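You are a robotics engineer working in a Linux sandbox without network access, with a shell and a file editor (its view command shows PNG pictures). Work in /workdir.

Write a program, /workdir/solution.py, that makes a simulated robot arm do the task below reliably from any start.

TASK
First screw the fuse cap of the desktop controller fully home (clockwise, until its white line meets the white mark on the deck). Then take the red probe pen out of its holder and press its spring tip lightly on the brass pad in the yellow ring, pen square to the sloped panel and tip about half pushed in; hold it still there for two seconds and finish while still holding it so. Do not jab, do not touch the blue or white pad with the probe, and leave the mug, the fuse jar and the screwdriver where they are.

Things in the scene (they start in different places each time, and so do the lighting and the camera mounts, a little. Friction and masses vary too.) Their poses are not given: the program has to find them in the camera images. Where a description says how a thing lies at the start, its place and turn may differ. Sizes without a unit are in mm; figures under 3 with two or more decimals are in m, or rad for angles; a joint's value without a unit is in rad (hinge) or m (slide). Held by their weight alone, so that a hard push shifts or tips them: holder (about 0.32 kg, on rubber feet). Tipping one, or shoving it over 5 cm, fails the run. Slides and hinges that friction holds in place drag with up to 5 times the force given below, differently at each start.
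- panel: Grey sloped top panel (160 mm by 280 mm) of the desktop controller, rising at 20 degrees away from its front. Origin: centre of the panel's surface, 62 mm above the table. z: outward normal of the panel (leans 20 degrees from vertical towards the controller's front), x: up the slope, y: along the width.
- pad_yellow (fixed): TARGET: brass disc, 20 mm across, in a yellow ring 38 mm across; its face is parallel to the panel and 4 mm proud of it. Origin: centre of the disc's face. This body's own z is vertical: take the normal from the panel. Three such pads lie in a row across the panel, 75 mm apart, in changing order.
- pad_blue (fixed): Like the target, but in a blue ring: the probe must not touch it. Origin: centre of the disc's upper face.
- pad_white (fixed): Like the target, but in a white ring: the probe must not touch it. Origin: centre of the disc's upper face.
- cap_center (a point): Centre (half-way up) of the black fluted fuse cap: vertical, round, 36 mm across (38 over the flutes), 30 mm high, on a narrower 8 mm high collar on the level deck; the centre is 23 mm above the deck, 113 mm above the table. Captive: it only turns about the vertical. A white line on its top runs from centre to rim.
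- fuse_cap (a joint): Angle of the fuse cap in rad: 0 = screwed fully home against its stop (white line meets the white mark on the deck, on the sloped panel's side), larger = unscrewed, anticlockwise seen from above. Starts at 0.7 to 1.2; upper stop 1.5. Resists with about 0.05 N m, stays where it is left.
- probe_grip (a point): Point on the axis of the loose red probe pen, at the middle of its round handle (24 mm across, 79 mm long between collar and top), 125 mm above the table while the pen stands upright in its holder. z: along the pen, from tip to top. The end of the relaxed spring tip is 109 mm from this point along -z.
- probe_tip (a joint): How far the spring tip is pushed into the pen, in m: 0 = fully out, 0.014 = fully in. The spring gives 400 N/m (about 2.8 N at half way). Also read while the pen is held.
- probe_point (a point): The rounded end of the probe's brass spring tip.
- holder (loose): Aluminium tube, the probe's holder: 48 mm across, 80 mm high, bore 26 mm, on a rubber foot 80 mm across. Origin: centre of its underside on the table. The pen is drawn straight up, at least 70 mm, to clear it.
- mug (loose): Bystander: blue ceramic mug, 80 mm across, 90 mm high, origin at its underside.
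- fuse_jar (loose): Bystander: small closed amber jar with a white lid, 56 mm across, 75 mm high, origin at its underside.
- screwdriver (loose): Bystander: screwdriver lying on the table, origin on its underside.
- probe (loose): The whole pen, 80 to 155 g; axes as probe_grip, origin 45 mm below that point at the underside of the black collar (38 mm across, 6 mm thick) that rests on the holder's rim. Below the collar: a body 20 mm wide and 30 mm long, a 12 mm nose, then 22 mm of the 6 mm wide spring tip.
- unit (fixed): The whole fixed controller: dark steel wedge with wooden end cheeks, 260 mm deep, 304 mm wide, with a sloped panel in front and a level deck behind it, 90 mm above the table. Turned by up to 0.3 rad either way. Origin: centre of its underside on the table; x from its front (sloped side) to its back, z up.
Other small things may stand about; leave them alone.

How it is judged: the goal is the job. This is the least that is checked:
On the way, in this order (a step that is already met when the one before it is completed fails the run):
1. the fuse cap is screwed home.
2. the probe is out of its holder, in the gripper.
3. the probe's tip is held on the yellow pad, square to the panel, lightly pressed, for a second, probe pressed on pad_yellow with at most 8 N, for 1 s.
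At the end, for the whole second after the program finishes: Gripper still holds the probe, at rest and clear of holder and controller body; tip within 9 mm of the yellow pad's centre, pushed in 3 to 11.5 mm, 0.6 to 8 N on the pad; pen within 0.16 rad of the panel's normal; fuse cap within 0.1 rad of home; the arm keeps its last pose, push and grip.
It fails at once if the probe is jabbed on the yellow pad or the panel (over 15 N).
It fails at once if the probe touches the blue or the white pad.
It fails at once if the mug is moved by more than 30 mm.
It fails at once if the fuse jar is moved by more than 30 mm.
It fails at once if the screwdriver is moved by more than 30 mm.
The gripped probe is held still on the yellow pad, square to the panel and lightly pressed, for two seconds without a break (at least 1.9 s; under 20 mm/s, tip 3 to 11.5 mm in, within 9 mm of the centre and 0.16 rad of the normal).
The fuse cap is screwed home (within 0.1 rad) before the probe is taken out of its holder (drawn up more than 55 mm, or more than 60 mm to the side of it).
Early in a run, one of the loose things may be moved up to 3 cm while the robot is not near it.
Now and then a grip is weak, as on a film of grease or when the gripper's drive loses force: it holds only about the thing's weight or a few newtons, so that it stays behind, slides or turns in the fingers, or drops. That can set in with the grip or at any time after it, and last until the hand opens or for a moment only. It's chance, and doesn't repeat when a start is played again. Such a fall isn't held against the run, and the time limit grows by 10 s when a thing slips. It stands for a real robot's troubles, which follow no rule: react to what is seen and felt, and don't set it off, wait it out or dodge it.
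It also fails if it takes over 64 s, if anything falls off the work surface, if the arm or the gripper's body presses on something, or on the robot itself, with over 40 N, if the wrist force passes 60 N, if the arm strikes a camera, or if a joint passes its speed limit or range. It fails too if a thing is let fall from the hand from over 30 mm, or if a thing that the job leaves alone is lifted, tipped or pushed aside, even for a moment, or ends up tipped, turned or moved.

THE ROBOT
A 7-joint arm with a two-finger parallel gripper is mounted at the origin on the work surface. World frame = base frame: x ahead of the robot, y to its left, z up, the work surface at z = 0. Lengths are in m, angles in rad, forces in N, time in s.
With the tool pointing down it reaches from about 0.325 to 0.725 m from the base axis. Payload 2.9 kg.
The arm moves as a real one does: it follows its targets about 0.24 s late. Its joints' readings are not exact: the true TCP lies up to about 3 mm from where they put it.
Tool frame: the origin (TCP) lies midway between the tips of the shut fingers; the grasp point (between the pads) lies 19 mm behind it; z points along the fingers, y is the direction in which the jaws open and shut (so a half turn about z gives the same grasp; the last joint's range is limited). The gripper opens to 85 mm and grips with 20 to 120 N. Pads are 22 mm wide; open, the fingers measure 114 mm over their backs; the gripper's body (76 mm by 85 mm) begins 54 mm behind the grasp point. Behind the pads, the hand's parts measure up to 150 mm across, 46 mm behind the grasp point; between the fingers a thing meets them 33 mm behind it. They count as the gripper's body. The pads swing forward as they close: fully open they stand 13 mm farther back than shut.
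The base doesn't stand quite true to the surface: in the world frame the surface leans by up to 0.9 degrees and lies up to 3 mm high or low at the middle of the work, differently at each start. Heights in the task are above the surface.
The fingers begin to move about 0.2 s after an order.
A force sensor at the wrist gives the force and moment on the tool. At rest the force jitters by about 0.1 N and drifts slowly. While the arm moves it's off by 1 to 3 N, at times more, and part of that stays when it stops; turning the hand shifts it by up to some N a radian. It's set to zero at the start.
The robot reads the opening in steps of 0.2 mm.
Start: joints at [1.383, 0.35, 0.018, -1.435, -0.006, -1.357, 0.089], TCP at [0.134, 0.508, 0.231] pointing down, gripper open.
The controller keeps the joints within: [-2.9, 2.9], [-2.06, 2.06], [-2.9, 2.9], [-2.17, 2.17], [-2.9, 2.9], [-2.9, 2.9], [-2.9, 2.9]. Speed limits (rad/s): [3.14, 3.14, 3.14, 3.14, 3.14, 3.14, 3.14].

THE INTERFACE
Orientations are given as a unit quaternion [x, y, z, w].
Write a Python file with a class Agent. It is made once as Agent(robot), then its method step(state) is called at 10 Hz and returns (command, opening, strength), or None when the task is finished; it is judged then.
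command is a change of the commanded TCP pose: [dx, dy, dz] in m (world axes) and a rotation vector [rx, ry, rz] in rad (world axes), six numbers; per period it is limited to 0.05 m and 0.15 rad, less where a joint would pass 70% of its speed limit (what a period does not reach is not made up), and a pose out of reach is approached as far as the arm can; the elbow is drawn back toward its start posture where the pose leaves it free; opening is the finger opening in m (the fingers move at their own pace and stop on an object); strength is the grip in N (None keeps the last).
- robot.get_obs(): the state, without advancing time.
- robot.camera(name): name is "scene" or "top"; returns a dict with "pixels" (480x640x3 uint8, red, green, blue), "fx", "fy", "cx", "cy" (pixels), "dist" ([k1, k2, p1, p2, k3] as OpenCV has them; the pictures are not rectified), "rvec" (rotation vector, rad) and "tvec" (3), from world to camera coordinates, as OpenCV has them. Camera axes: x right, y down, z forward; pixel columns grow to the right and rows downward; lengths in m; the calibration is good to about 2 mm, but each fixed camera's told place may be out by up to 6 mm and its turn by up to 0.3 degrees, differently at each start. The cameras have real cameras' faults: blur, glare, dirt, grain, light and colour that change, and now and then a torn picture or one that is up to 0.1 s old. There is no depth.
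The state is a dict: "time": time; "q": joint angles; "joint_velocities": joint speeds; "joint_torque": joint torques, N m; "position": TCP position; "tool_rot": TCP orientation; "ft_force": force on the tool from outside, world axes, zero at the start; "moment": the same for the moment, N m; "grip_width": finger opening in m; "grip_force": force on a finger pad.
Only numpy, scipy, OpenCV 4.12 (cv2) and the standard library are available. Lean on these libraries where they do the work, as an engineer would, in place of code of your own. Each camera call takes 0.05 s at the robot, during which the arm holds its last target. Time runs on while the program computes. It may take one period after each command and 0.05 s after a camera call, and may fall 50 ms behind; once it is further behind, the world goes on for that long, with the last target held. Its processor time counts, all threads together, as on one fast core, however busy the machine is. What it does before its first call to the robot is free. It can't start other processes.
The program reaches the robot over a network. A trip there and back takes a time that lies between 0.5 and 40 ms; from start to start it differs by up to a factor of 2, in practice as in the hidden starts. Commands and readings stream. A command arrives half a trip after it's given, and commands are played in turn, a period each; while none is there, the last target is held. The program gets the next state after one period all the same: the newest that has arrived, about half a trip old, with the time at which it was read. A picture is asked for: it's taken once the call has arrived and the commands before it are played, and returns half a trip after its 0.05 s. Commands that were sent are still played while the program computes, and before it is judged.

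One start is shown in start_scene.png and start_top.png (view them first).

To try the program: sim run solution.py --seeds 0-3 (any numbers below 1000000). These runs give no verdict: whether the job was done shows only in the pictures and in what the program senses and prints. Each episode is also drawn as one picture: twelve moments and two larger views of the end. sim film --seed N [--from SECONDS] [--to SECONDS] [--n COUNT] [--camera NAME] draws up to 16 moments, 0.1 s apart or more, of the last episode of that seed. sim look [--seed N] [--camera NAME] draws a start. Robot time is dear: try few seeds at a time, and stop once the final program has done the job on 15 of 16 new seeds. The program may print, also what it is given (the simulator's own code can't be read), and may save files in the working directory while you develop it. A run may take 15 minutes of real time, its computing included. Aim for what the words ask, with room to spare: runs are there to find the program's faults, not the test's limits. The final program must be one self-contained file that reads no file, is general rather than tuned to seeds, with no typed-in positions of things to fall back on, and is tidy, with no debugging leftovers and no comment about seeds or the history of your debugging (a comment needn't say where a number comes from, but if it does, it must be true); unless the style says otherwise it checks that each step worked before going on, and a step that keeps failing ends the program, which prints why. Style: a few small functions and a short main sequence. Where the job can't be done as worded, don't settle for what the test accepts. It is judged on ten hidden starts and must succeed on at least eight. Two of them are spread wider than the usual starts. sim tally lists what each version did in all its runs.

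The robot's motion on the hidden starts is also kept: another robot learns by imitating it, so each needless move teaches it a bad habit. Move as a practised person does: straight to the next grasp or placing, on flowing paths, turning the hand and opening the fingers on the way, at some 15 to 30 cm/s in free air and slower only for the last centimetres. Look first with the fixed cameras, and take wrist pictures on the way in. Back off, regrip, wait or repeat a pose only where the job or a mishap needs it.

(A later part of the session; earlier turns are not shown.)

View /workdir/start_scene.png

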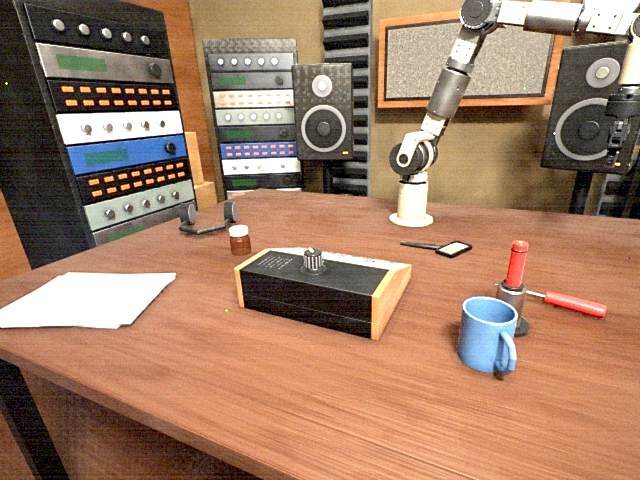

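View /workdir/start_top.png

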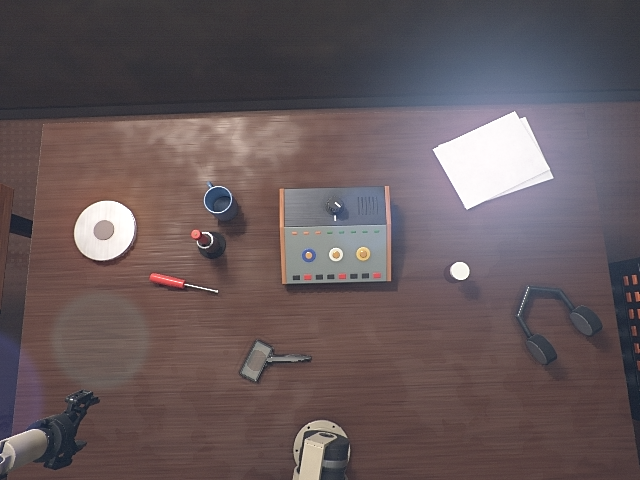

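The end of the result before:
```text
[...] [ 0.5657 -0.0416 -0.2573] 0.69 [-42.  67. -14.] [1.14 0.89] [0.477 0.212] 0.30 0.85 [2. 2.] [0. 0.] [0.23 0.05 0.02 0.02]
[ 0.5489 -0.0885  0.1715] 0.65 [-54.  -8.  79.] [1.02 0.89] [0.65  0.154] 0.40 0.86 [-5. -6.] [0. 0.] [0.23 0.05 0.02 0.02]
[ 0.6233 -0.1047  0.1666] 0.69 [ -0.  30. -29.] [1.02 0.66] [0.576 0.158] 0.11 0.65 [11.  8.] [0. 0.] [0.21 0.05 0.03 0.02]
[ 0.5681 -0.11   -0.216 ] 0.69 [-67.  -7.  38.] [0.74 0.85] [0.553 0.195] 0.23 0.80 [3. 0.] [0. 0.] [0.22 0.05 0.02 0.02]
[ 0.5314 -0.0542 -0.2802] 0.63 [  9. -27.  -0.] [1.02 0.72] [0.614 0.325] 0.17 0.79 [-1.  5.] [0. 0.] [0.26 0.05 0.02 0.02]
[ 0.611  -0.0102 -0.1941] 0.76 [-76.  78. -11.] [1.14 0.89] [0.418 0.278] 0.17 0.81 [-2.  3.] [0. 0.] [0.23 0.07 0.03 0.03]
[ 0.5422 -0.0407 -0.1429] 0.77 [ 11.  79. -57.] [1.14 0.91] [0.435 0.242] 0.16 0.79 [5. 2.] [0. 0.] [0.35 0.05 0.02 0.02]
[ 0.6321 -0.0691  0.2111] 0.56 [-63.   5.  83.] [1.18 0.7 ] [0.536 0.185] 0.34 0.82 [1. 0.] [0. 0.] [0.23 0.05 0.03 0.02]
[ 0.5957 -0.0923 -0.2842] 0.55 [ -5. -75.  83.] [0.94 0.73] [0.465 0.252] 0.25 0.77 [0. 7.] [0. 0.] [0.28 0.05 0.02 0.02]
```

```bash
cd /workdir; cat > motion.py <<'E'

# ---------------------------------------------------------------- moving

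def hand_down(heading):
    """Tool pointing down, its jaws opening along the given compass heading."""
    return Rot.from_euler("z", heading + np.pi / 2) * Rot.from_euler("x", np.pi)


def rounded(corners, radius):
    """Points 1 mm apart along a polyline whose corners are rounded off."""
    points, t = [corners[0]], np.linspace(0, 1, 20)[:, None]
    for a, b, c in zip(corners, corners[1:], corners[2:]):
        into, out = ((p - b) * min(0.5 if 0 else 0.95 if p is corners[0] or p is corners[-1] else 0.5, radius / (np.linalg.norm(p - b) + 1e-9)) for p in (a, c))
        points.extend(b + (1 - t) ** 2 * into + t ** 2 * out)
    points = np.array(points + [corners[-1]])
    run = np.r_[0, np.cumsum(np.linalg.norm(np.diff(points, axis=0), axis=1) + 1e-9)]
    s = np.linspace(0, run[-1], 3 + int(run[-1] / 0.001))
    return s, np.stack([np.interp(s, run, p) for p in points.T], 1)
E
cat > exp_body.py <<'E'
import pickle,time
class Agent:
    def __init__(s,robot):
        s.robot=robot;s.g=None;s.log=[];s.tag='';s.open=.085;s.str=20;s.views={}
    def step(s,st):
        s.st=st
        if s.g is None:
            s.p=st['position'].copy();s.r=Rot.from_quat(st['tool_rot']);s.g=s.main()
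        p0,r0=s.p.copy(),s.r
        try: next(s.g)
        except StopIteration:
            pickle.dump((s.log,s.views),open('log_%d.pkl'%(s.pose[0]*1000),'wb'));return None
        s.log.append(dict(st,cp=s.p.copy(),cr=s.r.as_quat(),tag=s.tag,op=s.open))
        return np.r_[s.p-p0,(s.r*r0.inv()).as_rotvec()],s.open,s.str
    def go(s,c,r1,v=.25,tag=''):
        s.tag=tag
        d,P=rounded([s.p]+c,.08);n=int(d[-1]/v*1.5/DT)+4;r0=s.r;w=(r1*r0.inv()).as_rotvec()
        for k in range(1,n+1):
            u=k/n;u=u*u*(3-2*u)
            s.p=np.array([np.interp(u*d[-1],d,x) for x in P.T]);s.r=Rot.from_rotvec(w*min(1,u*1.15))*r0
            yield
    def wait(s,n,tag):
        s.tag=tag
        for _ in range(n): yield
    def snap(s,k):
        s.views[k]=(s.robot.camera('top'),s.robot.camera('scene'),s.st)
    def main(s):
        T=View(s.robot,'top',3);S=View(s.robot,'scene',1)
        pose,_=find_unit(T);s.pose=pose;a,_=cap_angle(T,pose);pad=place(pose,PADS[ring_yellowness(T,pose).argmax()]);pen,_=fit_pen(T,spot_pen(T,S)[0])
        cap=place(pose,CAP_TOP);cap[2]=.104;print(pose,a,pad,pen,cap)
        h=pose[2]+.4;s.open=.07
        yield from s.go([cap+UP*.11,cap],hand_down(h),tag='tocap')
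        yield from s.wait(8,'settle')
        f0=s.st['ft_force'].copy();m0=s.st['moment'].copy();s.tag='close'
        def comply():
            f=s.st['ft_force']-f0;f[2]=0;s.p=s.p+np.clip(f*3e-5,-.001,.001)
        for k in range(22):
            s.open=max(.02,s.open-.002);comply();yield
        s.str=40;s.tag='hold'
        for k in range(10): comply();yield
        s.tag='turn';t=0
        while t<a+.3 and abs(s.st['moment'][2]-m0[2])<.6:
            d=.06 if t<a-.15 else .02;t+=d;s.r=hand_down(h-t);comply();yield
        s.tag='stop'
        for k in range(8): comply();yield
        s.snap('stop')
        s.open=.07;yield from s.wait(6,'open')
        off=s.st['position']-cap;off[2]=0;print('off',off)
        g=pen+off+UP*.122
        yield from s.go([s.p+UP*.11,g+UP*.09,g],hand_down(pose[2]),tag='topen')
        yield from s.wait(8,'settle');s.snap('pen')
        s.open=0;yield from s.wait(12,'closepen');s.snap('grip')
        n=place([0,0,pose[2]],NORMAL);r=Rot.from_rotvec(np.cross(UP,n)/np.sin(SLOPE)*SLOPE)*s.r
        yield from s.go([s.p+UP*.1],s.r,tag='lift')
        yield from s.wait(8,'lifted');s.snap('lift')
        tcp=pad+off+n*(.122-PEN_TIP)
        yield from s.go([tcp+n*.06,tcp+n*.018],r,tag='topad')
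        yield from s.wait(12,'hover');s.snap('hover');f0=s.st['ft_force'].copy();s.tag='press'
        for k in range(45):
            if (s.st['ft_force']-f0)@n>2.6:break
            s.p=s.p-n*.001;yield
        yield from s.wait(25,'held');s.snap('held')
E
cat percept.py motion.py exp_body.py > exp.py; sim run exp.py --seeds 2
cat > pl.py <<'E'
import pickle,sys,numpy as np
from scipy.spatial.transform import Rotation as Rot
np.set_printoptions(precision=1,suppress=True,linewidth=220,floatmode='fixed')
L,V=pickle.load(open(sys.argv[1],'rb'))
for l in L:
    if len(sys.argv)>2 and l['tag'] not in sys.argv[2:]:continue
    R=Rot.from_quat(l['tool_rot']);y=R.apply([0,1,0])
    print('%.2f %-8s'%(l['time'],l['tag']),l['position']*1e3,'e',(l['cp']-l['position'])*1e3,'h%.3f'%np.arctan2(y[1],y[0]),'re',(Rot.from_quat(l['cr'])*R.inv()).as_rotvec()*1e3,'F',l['ft_force'],'M',l['moment']*100,'w%.1f %.0f'%(l['grip_width']*1e3,l['grip_force']))
E
python3 pl.py log_520.pkl
```

```text
seed 2: ran (32.94 s)
  peaks (forces smoothed over 0.04 s; joint_speed as a share of its limit): {'wrist_N': 20.35, 'joint_speed': 0.28}
  printed:
    [ 0.49479978 -0.22390285 -0.24623753] 1.0199999999999994 [ 0.45841372 -0.13742502  0.06575877] [0.563 0.169 0.   ] [ 0.56753752 -0.24218461  0.104     ]
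    off [-0.00762456  0.00109243  0.        ]
seed 2 drawn, picture: /workdir/pics/film_17_2.png
1 run
Traceback (most recent call last):
  File "/workdir/pl.py", line 4, in <module>
    L,V=pickle.load(open(sys.argv[1],'rb'))
                    ~~~~^^^^^^^^^^^^^^^^^^
FileNotFoundError: [Errno 2] No such file or directory: 'log_520.pkl'
```

```bash
cd /workdir; python3 pl.py log_494.pkl | cut -c1-170 | head -165
```

```bash
cd /workdir; python3 pl.py log_494.pkl | cut -c1-170 | tail -n +166
```

View /workdir/pics/film_17_2.png

```text
0.00 tocap    [134.4 508.3 228.4] e [ 0.4 -0.7 -0.0] h-0.260 re [ 0.0 -0.0  0.4] F [0.0 0.0 0.0] M [ 0.1  0.3 -0.1] w85.4 0
0.31 tocap    [134.4 508.3 228.5] e [ 1.5 -2.7 -0.1] h-0.260 re [-0.1  0.1  1.5] F [-0.0 -0.0 -0.1] M [-0.1 -0.1 -0.3] w85.4 0
0.41 tocap    [134.4 508.3 228.5] e [ 3.4 -6.0 -0.2] h-0.260 re [-0.1  0.1  3.0] F [-0.1  0.0 -0.1] M [-0.6 -0.1  0.3] w85.4 0
0.51 tocap    [134.7 508.1 228.6] e [  5.7 -10.3  -0.4] h-0.258 re [-0.1  0.4  3.7] F [-0.1 -0.2 -0.5] M [0.4 1.3 0.0] w73.3 0
0.61 tocap    [136.1 507.0 230.7] e [  7.6 -14.9  -2.6] h-0.256 re [-3.3  2.1  5.3] F [-0.1  0.3 -0.0] M [ 2.0 -0.2 -0.1] w69.9 0
0.71 tocap    [137.3 503.3 231.2] e [ 10.4 -18.0  -3.2] h-0.253 re [-2.6  3.2  6.0] F [0.2 0.4 0.5] M [ 0.7  0.5 -0.0] w69.9 0
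0.81 tocap    [139.4 498.7 231.3] e [ 12.8 -21.3  -3.5] h-0.249 re [-2.6  4.5  6.9] F [0.0 0.1 0.8] M [ 0.8  1.0 -0.2] w69.9 0
0.91 tocap    [142.5 493.2 231.4] e [ 14.9 -24.8  -3.7] h-0.245 re [-2.5  5.9  7.9] F [ 1.0 -0.4  0.1] M [ 0.1 -2.7 -0.2] w69.9 0
1.01 tocap    [145.7 486.7 231.2] e [ 17.5 -28.2  -3.8] h-0.241 re [-2.8  4.4 10.1] F [-0.2  0.3  0.5] M [0.4 0.5 0.2] w69.9 0
1.11 tocap    [149.9 479.1 231.1] e [ 19.6 -31.6  -3.8] h-0.237 re [-2.9  3.7 12.5] F [-0.1  0.0  0.7] M [ 0.7  0.4 -0.7] w69.9 0
1.21 tocap    [155.0 470.4 230.9] e [ 21.3 -34.7  -3.9] h-0.233 re [-3.0  3.2 15.1] F [-0.9 -0.3  0.1] M [ 0.3  1.0 -0.1] w69.9 0
1.31 tocap    [161.1 460.7 230.7] e [ 22.6 -37.7  -3.9] h-0.229 re [-3.0  2.9 18.1] F [-0.1 -0.7 -0.4] M [0.2 0.8 0.0] w69.9 0
1.41 tocap    [167.7 450.0 230.5] e [ 23.7 -40.5  -4.0] h-0.224 re [-3.0  2.8 21.0] F [ 0.3 -0.9 -0.9] M [ 0.5  0.6 -0.0] w69.9 0
1.51 tocap    [174.7 438.4 230.3] e [ 25.0 -43.2  -4.0] h-0.218 re [-3.1  2.6 23.2] F [ 0.3  0.0 -0.7] M [ 0.0  0.5 -0.2] w69.9 0
1.61 tocap    [182.0 426.0 230.1] e [ 26.3 -45.9  -4.1] h-0.211 re [-3.1  2.6 24.8] F [0.3 0.1 0.0] M [0.4 1.1 0.4] w69.9 0
1.71 tocap    [189.7 412.8 229.9] e [ 27.7 -48.4  -4.3] h-0.203 re [-3.2  2.7 25.9] F [ 0.6 -0.2 -0.8] M [0.3 0.6 0.1] w69.9 0
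1.81 tocap    [197.9 398.9 229.7] e [ 29.0 -50.8  -4.4] h-0.194 re [-3.3  2.7 26.8] F [ 0.4  0.5 -0.8] M [0.1 0.6 0.1] w69.9 0
1.91 tocap    [206.5 384.1 229.5] e [ 30.2 -53.0  -4.5] h-0.185 re [-3.5  2.8 27.5] F [-0.7 -0.4  1.1] M [ 0.3  0.6 -0.5] w69.9 0
2.01 tocap    [215.5 368.7 229.3] e [ 31.3 -55.1  -4.6] h-0.175 re [-3.6  2.8 28.1] F [-1.4  0.8 -0.7] M [-0.0  0.2 -0.4] w69.9 0
2.11 tocap    [224.8 352.7 229.0] e [ 32.3 -57.0  -4.7] h-0.165 re [-3.7  2.9 28.4] F [ 0.4 -0.4 -0.9] M [-0.2  0.4  0.1] w69.9 0
2.21 tocap    [234.5 336.0 228.7] e [ 33.3 -58.8  -4.7] h-0.155 re [-3.8  2.9 28.6] F [-0.1  1.1 -0.4] M [-0.2  0.9  0.4] w69.9 0
2.31 tocap    [244.4 318.8 228.4] e [ 34.2 -60.5  -4.8] h-0.144 re [-4.1  2.7 28.7] F [ 0.7  0.4 -0.1] M [-0.2  0.7  0.5] w69.9 0
2.41 tocap    [254.6 301.2 228.1] e [ 35.1 -62.0  -4.8] h-0.133 re [-4.5  2.3 28.7] F [-0.7  1.1  0.1] M [-0.4  0.4 -0.1] w69.9 0
2.51 tocap    [265.1 283.1 227.7] e [ 36.0 -63.5  -4.8] h-0.121 re [-5.0  1.9 28.6] F [ 0.2 -0.1  0.4] M [0.2 0.4 0.4] w69.9 0
2.61 tocap    [275.7 264.6 227.3] e [ 36.7 -64.8  -4.8] h-0.111 re [-5.4  1.5 29.4] F [-0.3  0.7 -0.1] M [-0.4  0.6 -0.2] w69.9 0
2.71 tocap    [286.7 245.7 226.9] e [ 37.3 -65.9  -4.8] h-0.100 re [-5.7  1.4 30.0] F [-0.1  0.8 -0.6] M [-0.0  0.2 -0.0] w69.9 0
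2.81 tocap    [297.9 226.4 226.5] e [ 37.7 -66.8  -4.8] h-0.088 re [-5.7  1.6 30.3] F [-1.0 -0.1 -1.3] M [-0.3  0.4  0.2] w69.9 0
2.91 tocap    [309.5 206.7 226.2] e [ 38.0 -67.5  -4.8] h-0.076 re [-5.2  2.2 30.1] F [-0.9  0.9 -0.7] M [ 0.7  0.7 -0.1] w69.9 0
3.01 tocap    [320.9 186.4 226.2] e [ 38.4 -67.7  -5.3] h-0.064 re [-5.9  3.4 30.2] F [-0.3 -0.2  0.1] M [-0.5 -0.8 -0.3] w69.9 0
3.11 tocap    [331.0 165.5 225.4] e [ 40.1 -67.2  -4.9] h-0.053 re [-6.3  1.9 30.6] F [0.3 0.5 0.0] M [-0.9 -0.2 -0.6] w69.9 0
3.21 tocap    [341.3 144.7 224.1] e [ 41.6 -67.0  -3.9] h-0.041 re [-5.4 -0.8 30.9] F [-0.3 -0.8 -0.1] M [-0.5  0.0  0.1] w69.9 0
3.31 tocap    [352.8 124.7 223.7] e [ 41.9 -67.4  -4.0] h-0.029 re [-5.8 -0.8 30.9] F [ 0.5 -1.1  0.3] M [-0.1  0.2 -0.2] w69.9 0
3.41 tocap    [364.5 104.5 223.4] e [ 42.0 -67.6  -4.0] h-0.018 re [-6.1 -0.8 30.9] F [-0.4  0.3  0.6] M [-0.6  0.1 -0.1] w69.9 0
3.51 tocap    [376.2  84.4 223.1] e [ 41.9 -67.7  -4.1] h-0.006 re [-6.4 -0.6 30.9] F [0.7 0.6 0.8] M [-0.4  0.2 -0.6] w69.9 0
3.61 tocap    [388.1  64.4 222.8] e [ 41.6 -67.7  -4.2] h0.006 re [-6.7  0.4 30.8] F [-0.3 -0.3  0.2] M [-0.1  0.2  0.1] w69.9 0
3.71 tocap    [400.3  44.4 222.5] e [ 40.8 -67.5  -4.3] h0.018 re [-6.9  2.4 30.5] F [ 0.0 -0.6  0.2] M [-0.8  0.5 -0.0] w69.9 0
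3.81 tocap    [412.5  24.4 222.3] e [ 39.9 -67.1  -4.5] h0.029 re [-6.9  4.4 30.2] F [-0.4  1.2  0.7] M [-1.0 -0.8 -0.2] w69.9 0
3.91 tocap    [424.0   4.1 222.1] e [ 39.5 -66.0  -4.7] h0.040 re [-6.4  4.6 30.7] F [-0.1  1.3  1.1] M [ 0.6 -0.5 -0.2] w69.9 0
4.01 tocap    [435.1 -17.3 222.1] e [ 39.2 -63.5  -5.0] h0.048 re [-5.0  5.1 33.5] F [ 1.0  0.8 -0.7] M [-2.3  0.4  0.3] w69.9 0
4.11 tocap    [446.3 -36.9 222.0] e [ 38.7 -62.3  -5.2] h0.059 re [-4.4  5.3 33.2] F [-0.4 -0.1  0.0] M [ 0.1 -0.3 -0.1] w69.9 0
4.21 tocap    [457.3 -56.2 221.8] e [ 38.1 -61.0  -5.4] h0.070 re [-3.7  5.4 32.5] F [-0.3  0.6  0.2] M [-0.8  0.1 -0.0] w69.9 0
4.31 tocap    [468.2 -75.2 221.6] e [ 37.3 -59.5  -5.5] h0.081 re [-3.1  5.3 31.5] F [0.3 0.0 0.1] M [-0.5  0.3  0.3] w69.9 0
4.41 tocap    [478.8 -93.7 221.4] e [ 36.5 -57.9  -5.6] h0.092 re [-2.5  5.3 30.5] F [-1.2 -0.1 -0.3] M [-0.3  0.5  0.5] w69.9 0
4.51 tocap    [ 489.2 -111.9  221.1] e [ 35.5 -56.1  -5.7] h0.103 re [-2.0  5.1 29.4] F [-1.3  0.5  1.1] M [-0.7 -0.3 -0.1] w69.9 0
4.61 tocap    [ 499.3 -129.5  220.9] e [ 34.4 -54.1  -6.4] h0.113 re [-1.5  5.0 28.2] F [ 0.3 -1.1  0.9] M [-0.5  0.2  0.0] w69.9 0
4.71 tocap    [ 509.1 -146.6  220.7] e [ 33.1 -51.8  -9.2] h0.123 re [-1.3  4.8 26.9] F [ 0.1 -1.0  1.0] M [-0.8  0.3 -0.2] w69.9 0
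4.81 tocap    [ 518.8 -162.7  220.1] e [ 31.2 -49.0 -14.7] h0.133 re [-2.3  5.2 21.0] F [ 0.8  0.8 -0.4] M [-1.3 -0.3 -0.0] w69.9 0
4.91 tocap    [ 528.1 -177.8  218.7] e [ 28.2 -45.0 -22.1] h0.141 re [-4.6  6.1 12.4] F [-0.1 -0.6 -0.4] M [-0.9  0.0  0.0] w69.9 0
5.01 tocap    [ 536.9 -192.1  215.5] e [ 24.2 -38.9 -30.1] h0.148 re [-5.9  6.8  5.4] F [ 0.1 -0.7 -0.9] M [-1.4 -1.0  0.3] w69.9 0
5.11 tocap    [ 544.4 -205.8  210.2] e [ 19.8 -30.7 -36.9] h0.153 re [-5.6  6.6  1.0] F [ 0.4 -1.2 -0.8] M [-2.8 -1.1  0.3] w69.9 0
5.21 tocap    [ 549.9 -217.1  202.4] e [ 16.2 -22.6 -41.1] h0.154 re [-6.1  2.2  0.1] F [-0.2 -0.5 -0.7] M [-0.6  1.8  0.2] w69.9 0
5.31 tocap    [ 555.8 -226.8  192.0] e [ 11.2 -14.6 -42.0] h0.154 re [-5.1  1.6  0.2] F [-0.0  0.3 -1.2] M [-1.3 -1.3  0.0] w69.9 0
5.41 tocap    [ 560.1 -234.1  180.4] e [  7.4  -8.0 -40.7] h0.153 re [-4.6  0.9  0.9] F [-0.7  0.8 -0.2] M [-2.4 -1.7  0.2] w69.9 0
5.51 tocap    [ 564.3 -239.7  170.0] e [  3.2  -2.5 -39.5] h0.152 re [-3.0  4.0  1.6] F [-1.2 -0.1 -0.2] M [-1.8  0.4 -0.1] w69.9 0
5.61 tocap    [ 567.0 -243.1  159.8] e [  0.5   0.9 -37.2] h0.152 re [-1.6  6.5  1.8] F [-0.2  0.4  0.5] M [-2.5 -0.7 -0.1] w69.9 0
5.71 tocap    [ 567.5 -243.7  148.4] e [  0.1   1.5 -32.4] h0.153 re [-2.6  4.2  0.3] F [ 0.9 -0.3  0.1] M [-1.8  0.2 -0.4] w69.9 0
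5.81 tocap    [ 567.9 -243.1  138.4] e [ -0.3   0.9 -27.6] h0.156 re [-3.1  2.8 -1.9] F [ 0.2  0.1 -0.8] M [-0.9 -0.0  0.2] w69.9 0
5.91 tocap    [ 568.4 -241.6  129.9] e [ -0.9  -0.6 -22.8] h0.158 re [-3.3  1.9 -4.5] F [ 0.2 -0.9  0.3] M [-1.4  0.0 -0.1] w69.9 0
6.01 tocap    [ 569.3 -239.3  122.8] e [ -1.8  -2.8 -18.0] h0.162 re [-3.6  1.4 -8.4] F [-0.3 -0.1 -0.2] M [-0.9  1.3  0.0] w69.9 0
6.11 tocap    [ 568.9 -240.1  117.0] e [ -1.4  -2.1 -13.0] h0.161 re [-3.7  1.2 -6.9] F [-0.1 -0.0 -0.1] M [-1.6  0.4 -0.1] w69.9 0
6.21 settle   [ 568.2 -241.6  112.8] e [-0.7 -0.6 -8.8] h0.158 re [-3.4  0.9 -4.3] F [-0.1  0.1 -0.2] M [-0.9  0.1 -0.2] w69.9 0
6.31 settle   [ 567.8 -242.3  109.9] e [-0.3  0.1 -5.9] h0.157 re [-3.5  0.9 -2.9] F [ 0.2  0.1 -0.2] M [-0.4  0.6 -0.2] w69.9 0
6.41 settle   [ 567.6 -242.8  108.3] e [-0.1  0.6 -4.3] h0.156 re [-3.5  0.8 -2.0] F [-0.0 -0.2 -0.1] M [-1.0  0.2  0.2] w69.9 0
6.51 settle   [ 567.4 -243.0  107.0] e [ 0.1  0.8 -3.0] h0.155 re [-3.8  0.1 -1.5] F [-0.1 -0.1  0.1] M [-0.9 -0.6 -0.3] w69.9 0
6.61 settle   [ 567.3 -243.0  106.0] e [ 0.3  0.8 -2.0] h0.155 re [-4.2 -0.9 -1.3] F [-0.1 -0.2 -0.3] M [-0.8  0.0  0.3] w69.9 0
6.71 settle   [ 567.1 -243.0  105.1] e [ 0.4  0.8 -1.1] h0.155 re [-4.5 -2.1 -1.3] F [ 0.3  0.1 -0.2] M [-0.7 -0.1 -0.1] w69.9 0
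6.81 settle   [ 567.0 -242.9  104.3] e [ 0.6  0.7 -0.3] h0.155 re [-4.9 -3.2 -1.3] F [0.5 0.1 0.2] M [ 0.0 -0.0 -0.5] w69.9 0
6.91 settle   [ 566.8 -242.8  103.6] e [0.7 0.6 0.4] h0.155 re [-5.3 -4.2 -1.4] F [ 0.0  0.1 -0.1] M [-0.6 -0.4  0.3] w69.9 0
7.01 close    [ 567.0 -242.8  104.4] e [ 0.5  0.7 -0.4] h0.155 re [-4.8 -3.0 -1.4] F [0.3 0.0 0.1] M [-0.5 -1.1  0.1] w69.9 0
7.11 close    [ 567.2 -242.9  105.4] e [ 0.3  0.7 -1.4] h0.155 re [-4.3 -1.4 -1.4] F [0.2 0.0 0.3] M [-0.4 -0.1 -0.0] w69.9 0
7.21 close    [ 567.4 -242.9  106.1] e [ 0.2  0.7 -2.1] h0.155 re [-4.0 -0.3 -1.5] F [0.0 0.1 0.2] M [-0.4 -0.4  0.4] w69.9 0
7.31 close    [ 567.4 -242.9  106.5] e [ 0.1  0.8 -2.5] h0.155 re [-3.8  0.2 -1.5] F [-0.1  0.1  0.2] M [-1.0 -0.4  0.1] w68.1 0
7.41 close    [ 567.4 -242.9  106.7] e [ 0.1  0.8 -2.7] h0.155 re [-3.8  0.6 -1.5] F [-0.2  0.1  0.1] M [-0.5 -0.0 -0.3] w66.0 0
7.51 close    [ 567.5 -243.0  106.8] e [ 0.0  0.8 -2.8] h0.155 re [-3.7  0.7 -1.5] F [-0.0  0.1 -0.0] M [-0.8 -0.4  0.5] w64.0 0
7.61 close    [ 567.5 -243.0  106.8] e [ 0.0  0.8 -2.8] h0.155 re [-3.7  0.8 -1.5] F [0.0 0.2 0.2] M [-0.8  0.3  0.9] w61.9 0
7.71 close    [ 567.5 -243.0  106.8] e [ 0.0  0.8 -2.8] h0.155 re [-3.7  0.8 -1.5] F [-0.2  0.2  0.0] M [-0.4 -0.3  0.2] w60.1 0
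7.81 close    [ 567.4 -243.0  106.8] e [ 0.0  0.8 -2.8] h0.155 re [-3.7  0.8 -1.5] F [-0.1  0.1  0.0] M [-0.4 -0.2  0.2] w58.0 0
7.91 close    [ 567.4 -242.9  106.8] e [ 0.0  0.8 -2.8] h0.155 re [-3.7  0.8 -1.5] F [-0.1  0.2  0.0] M [-0.3  0.1  0.4] w56.0 0
8.01 close    [ 567.4 -242.9  106.8] e [ 0.0  0.8 -2.8] h0.155 re [-3.7  0.8 -1.5] F [-0.1  0.2  0.1] M [-0.4 -0.4  0.0] w53.9 0
8.11 close    [ 567.4 -242.9  106.9] e [ 0.0  0.8 -2.9] h0.155 re [-3.7  0.8 -1.5] F [-0.1  0.2  0.1] M [-0.9 -0.3 -0.3] w52.1 0
8.21 close    [ 567.4 -242.9  106.9] e [ 0.0  0.8 -2.9] h0.155 re [-3.7  0.8 -1.5] F [-0.1  0.1  0.0] M [-0.5 -0.4  0.3] w50.0 0
8.31 close    [ 567.4 -242.9  106.8] e [ 0.0  0.8 -2.8] h0.155 re [-3.7  0.8 -1.5] F [-0.1  0.2 -0.0] M [-0.6 -0.6  0.5] w48.0 0
8.41 close    [ 566.4 -242.7  106.9] e [ 1.0  0.6 -2.9] h0.155 re [-4.6 -2.0 -1.3] F [-0.4  0.2  0.3] M [-1.1  5.6  0.5] w45.9 0
8.51 close    [ 565.6 -243.4  106.9] e [ 1.7  1.3 -2.9] h0.142 re [-4.8 -2.9 11.4] F [-2.9  0.9  2.1] M [18.4 61.0 -2.5] w44.1 1
8.61 close    [ 564.8 -243.7  107.1] e [ 2.3  1.6 -3.1] h0.143 re [-5.2 -4.1 11.0] F [-7.5  3.1  5.2] M [ 58.1 150.4  -7.7] w42.0 4
8.71 close    [ 563.9 -243.9  107.3] e [ 2.8  2.0 -3.3] h0.143 re [-5.4 -5.6 11.2] F [-10.6   4.4   7.8] M [ 83.1 212.3  -9.5] w40.2 5
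8.81 close    [ 563.0 -244.0  107.5] e [ 3.4  2.3 -3.5] h0.142 re [-5.9 -7.1 12.1] F [-12.2   5.2   9.6] M [ 99.9 247.2 -10.7] w38.1 6
8.91 close    [ 562.0 -244.2  107.6] e [ 3.9  2.6 -3.6] h0.141 re [-6.1 -8.6 12.9] F [-13.8   5.9  10.8] M [106.6 274.7 -10.4] w36.1 6
9.01 close    [ 561.8 -244.2  107.8] e [ 3.8  2.8 -3.8] h0.141 re [-5.8 -8.7 12.8] F [-12.5   5.0  10.2] M [ 88.2 247.7 -12.2] w35.2 20
9.11 close    [ 561.7 -244.2  107.8] e [ 3.6  2.9 -3.8] h0.141 re [-5.8 -8.4 12.8] F [-9.5  3.8  8.4] M [ 66.4 190.0 -12.3] w35.2 20
9.21 hold     [ 561.7 -244.2  107.9] e [ 3.4  3.0 -3.9] h0.141 re [-5.6 -7.8 12.8] F [-7.7  3.0  7.4] M [ 52.0 158.1 -12.2] w35.2 20
9.31 hold     [ 561.6 -244.2  108.0] e [ 3.2  3.0 -4.0] h0.141 re [-5.3 -6.9 13.0] F [-7.1  2.7  7.8] M [ 47.5 151.4 -14.1] w34.4 44
9.41 hold     [ 561.6 -244.1  108.0] e [ 3.0  3.1 -4.0] h0.141 re [-4.9 -6.1 13.0] F [-6.6  2.5  7.4] M [ 41.7 139.6 -14.8] w34.4 44
9.51 hold     [ 561.6 -244.1  108.0] e [ 2.8  3.2 -4.0] h0.141 re [-4.7 -5.5 13.0] F [-5.9  2.1  7.1] M [ 37.1 130.2 -15.2] w34.4 44
9.61 hold     [ 561.6 -244.1  108.0] e [ 2.7  3.2 -4.0] h0.141 re [-4.5 -4.9 13.0] F [-5.4  1.9  6.8] M [ 33.0 121.2 -15.0] w34.4 44
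9.71 hold     [ 561.6 -244.1  108.0] e [ 2.5  3.3 -4.0] h0.141 re [-4.3 -4.3 13.0] F [-4.9  1.6  6.5] M [ 29.0 112.9 -15.2] w34.4 44
9.81 hold     [ 561.6 -244.1  108.0] e [ 2.4  3.3 -4.0] h0.141 re [-4.1 -3.8 13.0] F [-4.6  1.6  6.2] M [ 25.7 106.2 -15.4] w34.4 44
9.91 hold     [ 561.5 -244.1  108.0] e [ 2.3  3.3 -4.0] h0.141 re [-3.9 -3.4 13.0] F [-4.2  1.3  6.1] M [ 22.4  99.3 -15.9] w34.4 43
10.01 hold     [ 561.5 -244.1  108.0] e [ 2.2  3.4 -4.0] h0.141 re [-3.8 -2.9 12.9] F [-3.9  1.2  5.9] M [ 19.5  94.4 -15.7] w34.4 43
10.11 hold     [ 561.5 -244.1  108.1] e [ 2.1  3.4 -4.1] h0.141 re [-3.6 -2.6 12.9] F [-3.5  1.1  5.6] M [ 16.6  88.9 -16.1] w34.4 43
10.21 turn     [ 561.5 -244.1  108.1] e [ 2.0  3.4 -4.1] h0.141 re [ -3.6  -2.1 -47.1] F [-3.3  0.9  5.5] M [ 14.7  83.7 -15.6] w34.4 43
10.31 turn     [ 561.5 -244.1  108.1] e [ 1.9  3.4 -4.1] h0.140 re [  -3.5   -1.7 -105.8] F [-2.9  0.9  5.3] M [15.1 78.0 -7.6] w34.4 43
10.41 turn     [ 561.5 -244.1  108.1] e [ 1.8  3.5 -4.1] h0.136 re [  -3.5   -1.6 -162.6] F [-3.3  0.8  5.6] M [15.1 82.9  9.9] w34.4 43
10.51 turn     [ 561.4 -244.1  108.1] e [ 1.8  3.5 -4.1] h0.104 re [  -1.1   -2.3 -189.9] F [-2.5  0.5  2.3] M [ 8.5 66.2 21.6] w34.4 43
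10.61 turn     [ 561.2 -244.1  108.2] e [ 1.9  3.5 -4.2] h0.055 re [  -0.3   -1.2 -201.5] F [-0.7 -0.7 -2.2] M [-9.1 40.0 21.2] w34.4 43
10.71 turn     [ 561.0 -244.1  108.2] e [ 2.2  3.4 -4.2] h0.000 re [  -0.1    0.3 -206.5] F [ 1.1 -0.9 -5.8] M [-29.4  17.6  21.3] w34.4 42
10.81 turn     [ 560.8 -244.1  108.3] e [ 2.4  3.4 -4.3] h-0.058 re [   0.1    2.2 -208.5] F [ 0.8 -1.6 -9.2] M [-26.5  19.2  21.0] w34.4 42
10.91 turn     [ 560.6 -244.1  108.3] e [ 2.6  3.3 -4.3] h-0.117 re [   0.5    3.1 -209.5] F [ 1.9 -2.2 -7.1] M [-30.0   3.3  20.6] w34.4 42
11.01 turn     [ 560.5 -244.1  108.2] e [ 2.9  3.2 -4.2] h-0.176 re [   0.9    3.6 -210.2] F [ 2.5 -2.2 -5.5] M [-28.0  -1.8  21.2] w34.4 42
11.11 turn     [ 560.3 -244.0  108.2] e [ 3.0  3.1 -4.2] h-0.236 re [   0.8    3.6 -210.3] F [ 0.3 -1.2 -4.7] M [-15.0  22.1  20.6] w34.4 42
11.21 turn     [ 560.1 -244.0  108.2] e [ 3.2  3.0 -4.2] h-0.296 re [   0.6    3.3 -210.4] F [ 1.2 -1.6 -4.5] M [-10.3  25.0  21.1] w34.4 42
11.31 turn     [ 560.0 -243.9  108.2] e [ 3.4  2.9 -4.2] h-0.356 re [   0.3    2.9 -210.4] F [ 0.7 -1.6 -4.7] M [-7.8 25.0 20.4] w34.4 42
11.41 turn     [ 559.8 -243.8  108.2] e [ 3.6  2.8 -4.2] h-0.416 re [   0.0    2.4 -210.4] F [ 1.2 -1.7 -4.4] M [-5.1 24.6 20.5] w34.4 42
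11.51 turn     [ 559.7 -243.7  108.2] e [ 3.8  2.7 -4.2] h-0.476 re [  -0.3    2.0 -210.4] F [ 1.0 -1.3 -4.9] M [-1.6 23.2 20.8] w34.4 42
11.61 turn     [ 559.6 -243.7  108.2] e [ 3.8  2.6 -4.2] h-0.536 re [  -0.3    1.9 -210.5] F [-0.9 -0.4 -3.8] M [18.1 58.3 21.3] w34.4 43
11.71 turn     [ 559.4 -243.6  108.2] e [ 3.9  2.5 -4.2] h-0.596 re [  -0.3    1.8 -170.6] F [-2.0  0.1 -2.2] M [33.5 83.7 22.1] w34.4 43
11.81 turn     [ 559.3 -243.5  108.2] e [ 4.0  2.4 -4.2] h-0.654 re [  -0.4    1.5 -132.0] F [-1.9 -0.4 -1.7] M [35.1 82.3 21.6] w34.4 43
11.91 turn     [ 559.2 -243.4  108.2] e [ 4.0  2.3 -4.2] h-0.701 re [  -0.4    1.3 -104.9] F [-2.2 -0.1 -2.0] M [38.9 87.2 21.6] w34.4 43
12.01 turn     [ 559.1 -243.3  108.2] e [ 4.0  2.2 -4.2] h-0.736 re [ -0.5   1.2 -89.9] F [-2.6 -0.1 -1.9] M [43.6 89.2 21.1] w34.4 43
12.11 turn     [ 559.1 -243.2  108.1] e [ 3.8  2.1 -4.1] h-0.767 re [ -1.2   0.6 -79.2] F [-4.9  0.7 -0.8] M [ 58.4 131.5  21.4] w34.4 43
12.21 turn     [ 559.1 -243.2  108.1] e [ 3.6  2.1 -4.1] h-0.792 re [ -1.6  -0.7 -74.4] F [-6.8  1.2  2.5] M [ 74.9 173.8  22.5] w34.4 43
12.31 turn     [ 559.1 -243.2  108.1] e [ 3.4  2.1 -4.1] h-0.814 re [ -1.7  -0.7 -72.1] F [-7.3  1.9  2.8] M [ 85.7 179.8  21.8] w34.4 43
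12.41 turn     [ 559.1 -243.1  108.1] e [ 3.2  2.2 -4.1] h-0.836 re [ -1.8  -0.8 -70.7] F [-8.0  2.5  3.4] M [ 96.0 187.6  22.3] w34.4 43
12.51 turn     [ 559.0 -243.1  108.1] e [ 3.0  2.2 -4.1] h-0.856 re [ -1.9  -0.9 -69.7] F [-8.2  2.2  3.4] M [102.7 196.6  22.1] w34.4 43
12.61 turn     [ 559.0 -243.0  108.1] e [ 2.7  2.2 -4.1] h-0.877 re [ -2.2  -1.0 -69.1] F [-9.7  2.0  4.3] M [ 99.9 216.8  22.6] w34.4 43
12.71 turn     [ 559.0 -243.0  108.1] e [ 2.3  2.2 -4.1] h-0.898 re [ -2.9  -0.9 -68.4] F [-11.0   2.8   6.8] M [112.6 240.7  22.7] w34.4 43
12.81 turn     [ 559.0 -242.9  108.0] e [ 2.0  2.3 -4.0] h-0.916 re [ -3.4  -1.0 -70.6] F [-12.3   4.0   8.5] M [127.9 262.8  45.0] w34.4 44
12.91 stop     [ 559.0 -242.9  108.0] e [ 1.6  2.4 -4.0] h-0.930 re [ -2.5  -1.9 -56.6] F [-13.3   3.6   8.6] M [124.4 280.1  83.2] w34.4 44
13.01 stop     [ 558.9 -242.9  108.0] e [ 1.2  2.4 -4.0] h-0.943 re [ -1.2  -2.8 -43.1] F [-12.7   3.2  11.5] M [120.3 270.9 118.4] w34.4 44
13.11 stop     [ 558.9 -242.8  108.0] e [ 1.0  2.5 -4.0] h-0.949 re [  4.3  -5.7 -37.2] F [-10.9   2.3  10.6] M [113.7 244.2 132.3] w34.4 44
13.21 stop     [ 558.8 -242.8  108.0] e [ 0.8  2.5 -4.0] h-0.954 re [  5.1  -5.9 -32.2] F [-8.0  0.6  9.1] M [ 82.6 181.8 145.4] w34.4 44
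13.31 stop     [ 558.8 -242.8  108.0] e [ 0.6  2.4 -4.0] h-0.956 re [  5.7  -5.6 -29.8] F [-7.0 -0.1  8.5] M [ 64.1 163.2 151.8] w34.4 44
13.41 stop     [ 558.9 -242.7  108.0] e [ 0.3  2.3 -4.0] h-0.961 re [  5.7  -4.4 -25.3] F [-6.1 -0.3  7.9] M [ 59.7 145.0 131.3] w34.4 44
13.51 stop     [ 558.9 -242.7  108.0] e [ 0.2  2.3 -4.0] h-0.961 re [  5.9  -3.7 -24.9] F [-5.6 -0.5  7.7] M [ 56.4 136.5 134.1] w34.4 44
13.61 stop     [ 558.8 -242.7  108.0] e [ 0.0  2.3 -4.0] h-0.962 re [  6.0  -3.2 -24.7] F [-5.2 -0.8  7.4] M [ 54.1 129.0 134.7] w34.4 44
13.71 open     [ 558.8 -242.7  108.0] e [ 0.0  2.3 -4.0] h-0.962 re [  6.1  -2.7 -24.6] F [-4.8 -0.8  7.3] M [ 52.2 122.0 135.0] w34.4 44
13.92 open     [ 558.8 -242.6  108.0] e [ 0.0  2.3 -4.0] h-0.962 re [  6.2  -1.9 -24.5] F [-4.1 -0.9  7.0] M [ 50.6 111.9 135.0] w34.4 44
14.02 open     [ 558.8 -242.6  108.0] e [ 0.0  2.3 -4.0] h-0.962 re [  6.3  -1.8 -24.5] F [-4.1 -1.0  7.0] M [ 50.3 110.4 134.3] w34.4 44
14.12 open     [ 561.6 -240.7  106.6] e [-2.7  0.3 -2.6] h-0.985 re [ 0.0  7.9 -1.7] F [-0.3 -0.8  0.7] M [-4.5  3.4  0.2] w47.6 0
14.22 open     [ 561.0 -240.2  106.1] e [-2.1 -0.2 -2.1] h-0.984 re [-1.1  6.6 -2.6] F [-0.2 -0.2 -0.2] M [ 0.8 -0.2  0.1] w62.3 0
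14.32 open     [ 560.3 -240.8  106.4] e [-1.5  0.4 -2.4] h-0.984 re [-0.6  6.1 -1.9] F [ 0.0 -0.1  0.0] M [0.0 0.5 0.4] w69.9 0
14.42 topen    [ 559.9 -241.1  106.6] e [-1.0  0.7 -1.4] h-0.985 re [-0.4  5.9  0.3] F [ 0.0 -0.2  0.0] M [-0.5 -0.1 -0.3] w69.9 0
14.52 topen    [ 559.7 -241.3  106.8] e [-0.8  0.9  1.9] h-0.985 re [-0.4  5.8  5.8] F [-0.2 -0.3 -0.1] M [-0.4  0.2 -0.1] w69.9 0
14.62 topen    [ 559.6 -241.4  107.2] e [-0.7  1.0  7.0] h-0.984 re [-0.3  5.8 13.8] F [-0.1 -0.0  0.1] M [-0.5 -0.2 -0.3] w69.9 0
14.72 topen    [ 558.9 -241.2  108.5] e [-0.0  0.8 13.4] h-0.982 re [-0.8  4.2 23.9] F [ 0.1 -0.1 -0.1] M [-0.2 -0.4  0.3] w69.9 0
14.82 topen    [ 557.5 -240.7  110.7] e [ 1.3  0.3 20.8] h-0.978 re [-1.9  1.0 34.0] F [-0.4 -0.3 -0.3] M [ 0.1 -0.7 -0.2] w69.9 0
14.92 topen    [ 556.0 -240.1  114.6] e [ 2.9  0.0 28.1] h-0.970 re [-3.4 -3.1 43.4] F [-1.2 -0.1 -0.4] M [ 0.8  1.7 -0.8] w69.9 0
15.02 topen    [ 557.0 -240.5  122.4] e [ 1.9  1.9 33.1] h-0.959 re [-2.5 -0.8 52.3] F [-0.7 -0.7  0.2] M [-0.2 -0.5 -0.5] w69.9 0
15.12 topen    [ 557.8 -240.7  131.9] e [ 1.0  5.5 37.6] h-0.945 re [-2.0  1.0 60.9] F [-0.7 -0.1  0.4] M [-0.3 -0.7 -0.3] w69.9 0
15.22 topen    [ 558.3 -240.3  142.7] e [ 0.5 11.9 41.0] h-0.929 re [-1.7  2.1 69.0] F [ 0.2  0.5 -0.9] M [-0.9 -0.4 -0.4] w69.9 0
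15.32 topen    [ 558.6 -238.8  155.0] e [ 0.1 21.4 41.6] h-0.910 re [-1.5  2.8 76.6] F [-0.8 -0.3  0.9] M [-2.3  0.4 -0.7] w69.9 0
15.42 topen    [ 558.7 -235.5  168.2] e [-0.2 33.4 38.0] h-0.889 re [-1.6  3.3 83.9] F [ 0.5 -0.5  0.5] M [-0.5 -0.4 -0.2] w69.9 0
15.52 topen    [ 558.1 -231.0  181.5] e [ 0.3 47.1 30.2] h-0.869 re [-1.4  3.7 93.4] F [-0.3 -0.8  0.2] M [-1.5 -0.3 -0.5] w69.9 0
15.62 topen    [ 556.8 -224.2  193.7] e [ 1.4 60.2 19.9] h-0.850 re [ -1.4   4.0 104.8] F [ 0.0 -1.5  0.9] M [-1.9 -0.3 -0.5] w69.9 0
15.72 topen    [ 557.1 -211.4  204.4] e [ 1.0 68.1  9.1] h-0.823 re [  0.2   4.5 110.6] F [ 0.1 -0.6  0.1] M [-5.4  5.8 -1.1] w69.9 0
15.82 topen    [ 561.9 -190.5  212.4] e [-4.0 68.4  1.1] h-0.785 re [ -0.5  13.3 105.2] F [ 0.2 -0.2  1.6] M [-2.1 -2.6 -1.1] w69.9 0
15.92 topen    [ 561.9 -167.2  214.9] e [-4.2 66.8 -1.6] h-0.747 re [ -1.7   9.5 100.5] F [0.5 1.3 0.1] M [-1.4 -0.8 -0.6] w69.9 0
16.02 topen    [ 560.3 -146.5  215.9] e [-2.8 68.2 -2.7] h-0.715 re [ -2.7   4.4 102.4] F [ 0.3 -1.2  0.4] M [-1.1 -0.0 -0.1] w69.9 0
16.12 topen    [ 558.7 -127.5  216.2] e [-1.4 71.4 -3.1] h-0.686 re [ -2.2   1.7 107.7] F [-1.0  0.1 -0.5] M [-2.0 -0.2 -0.4] w69.9 0
16.22 topen    [ 558.4 -106.8  216.3] e [-1.3 72.9 -3.3] h-0.654 re [ -2.4   1.6 110.0] F [-0.3 -0.5  0.1] M [-0.6 -0.2 -0.2] w69.9 0
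16.32 topen    [558.2 -85.0 216.4] e [-1.3 73.4 -3.5] h-0.620 re [ -2.5   1.6 110.6] F [-0.0 -0.1  0.7] M [ 1.1  0.1 -0.3] w69.9 0
16.42 topen    [558.0 -63.1 216.4] e [-1.2 73.6 -3.6] h-0.586 re [ -2.5   1.5 110.8] F [ 0.4 -0.8  0.3] M [-1.0 -0.1  0.1] w69.9 0
16.52 topen    [557.7 -41.0 216.4] e [-1.2 73.2 -3.7] h-0.552 re [ -2.5   1.5 110.1] F [-0.1 -1.3  0.4] M [-0.3  0.0 -0.2] w69.9 0
16.62 topen    [557.5 -19.0 216.3] e [-1.1 72.4 -3.7] h-0.517 re [ -2.5   1.4 108.7] F [-0.4  0.1 -0.6] M [ 0.5 -0.2 -0.1] w69.9 0
16.72 topen    [557.2   3.0 216.2] e [-1.0 71.1 -3.7] h-0.483 re [ -2.5   1.4 106.7] F [-1.0 -1.0  0.1] M [ 0.4  0.5 -0.3] w69.9 0
```

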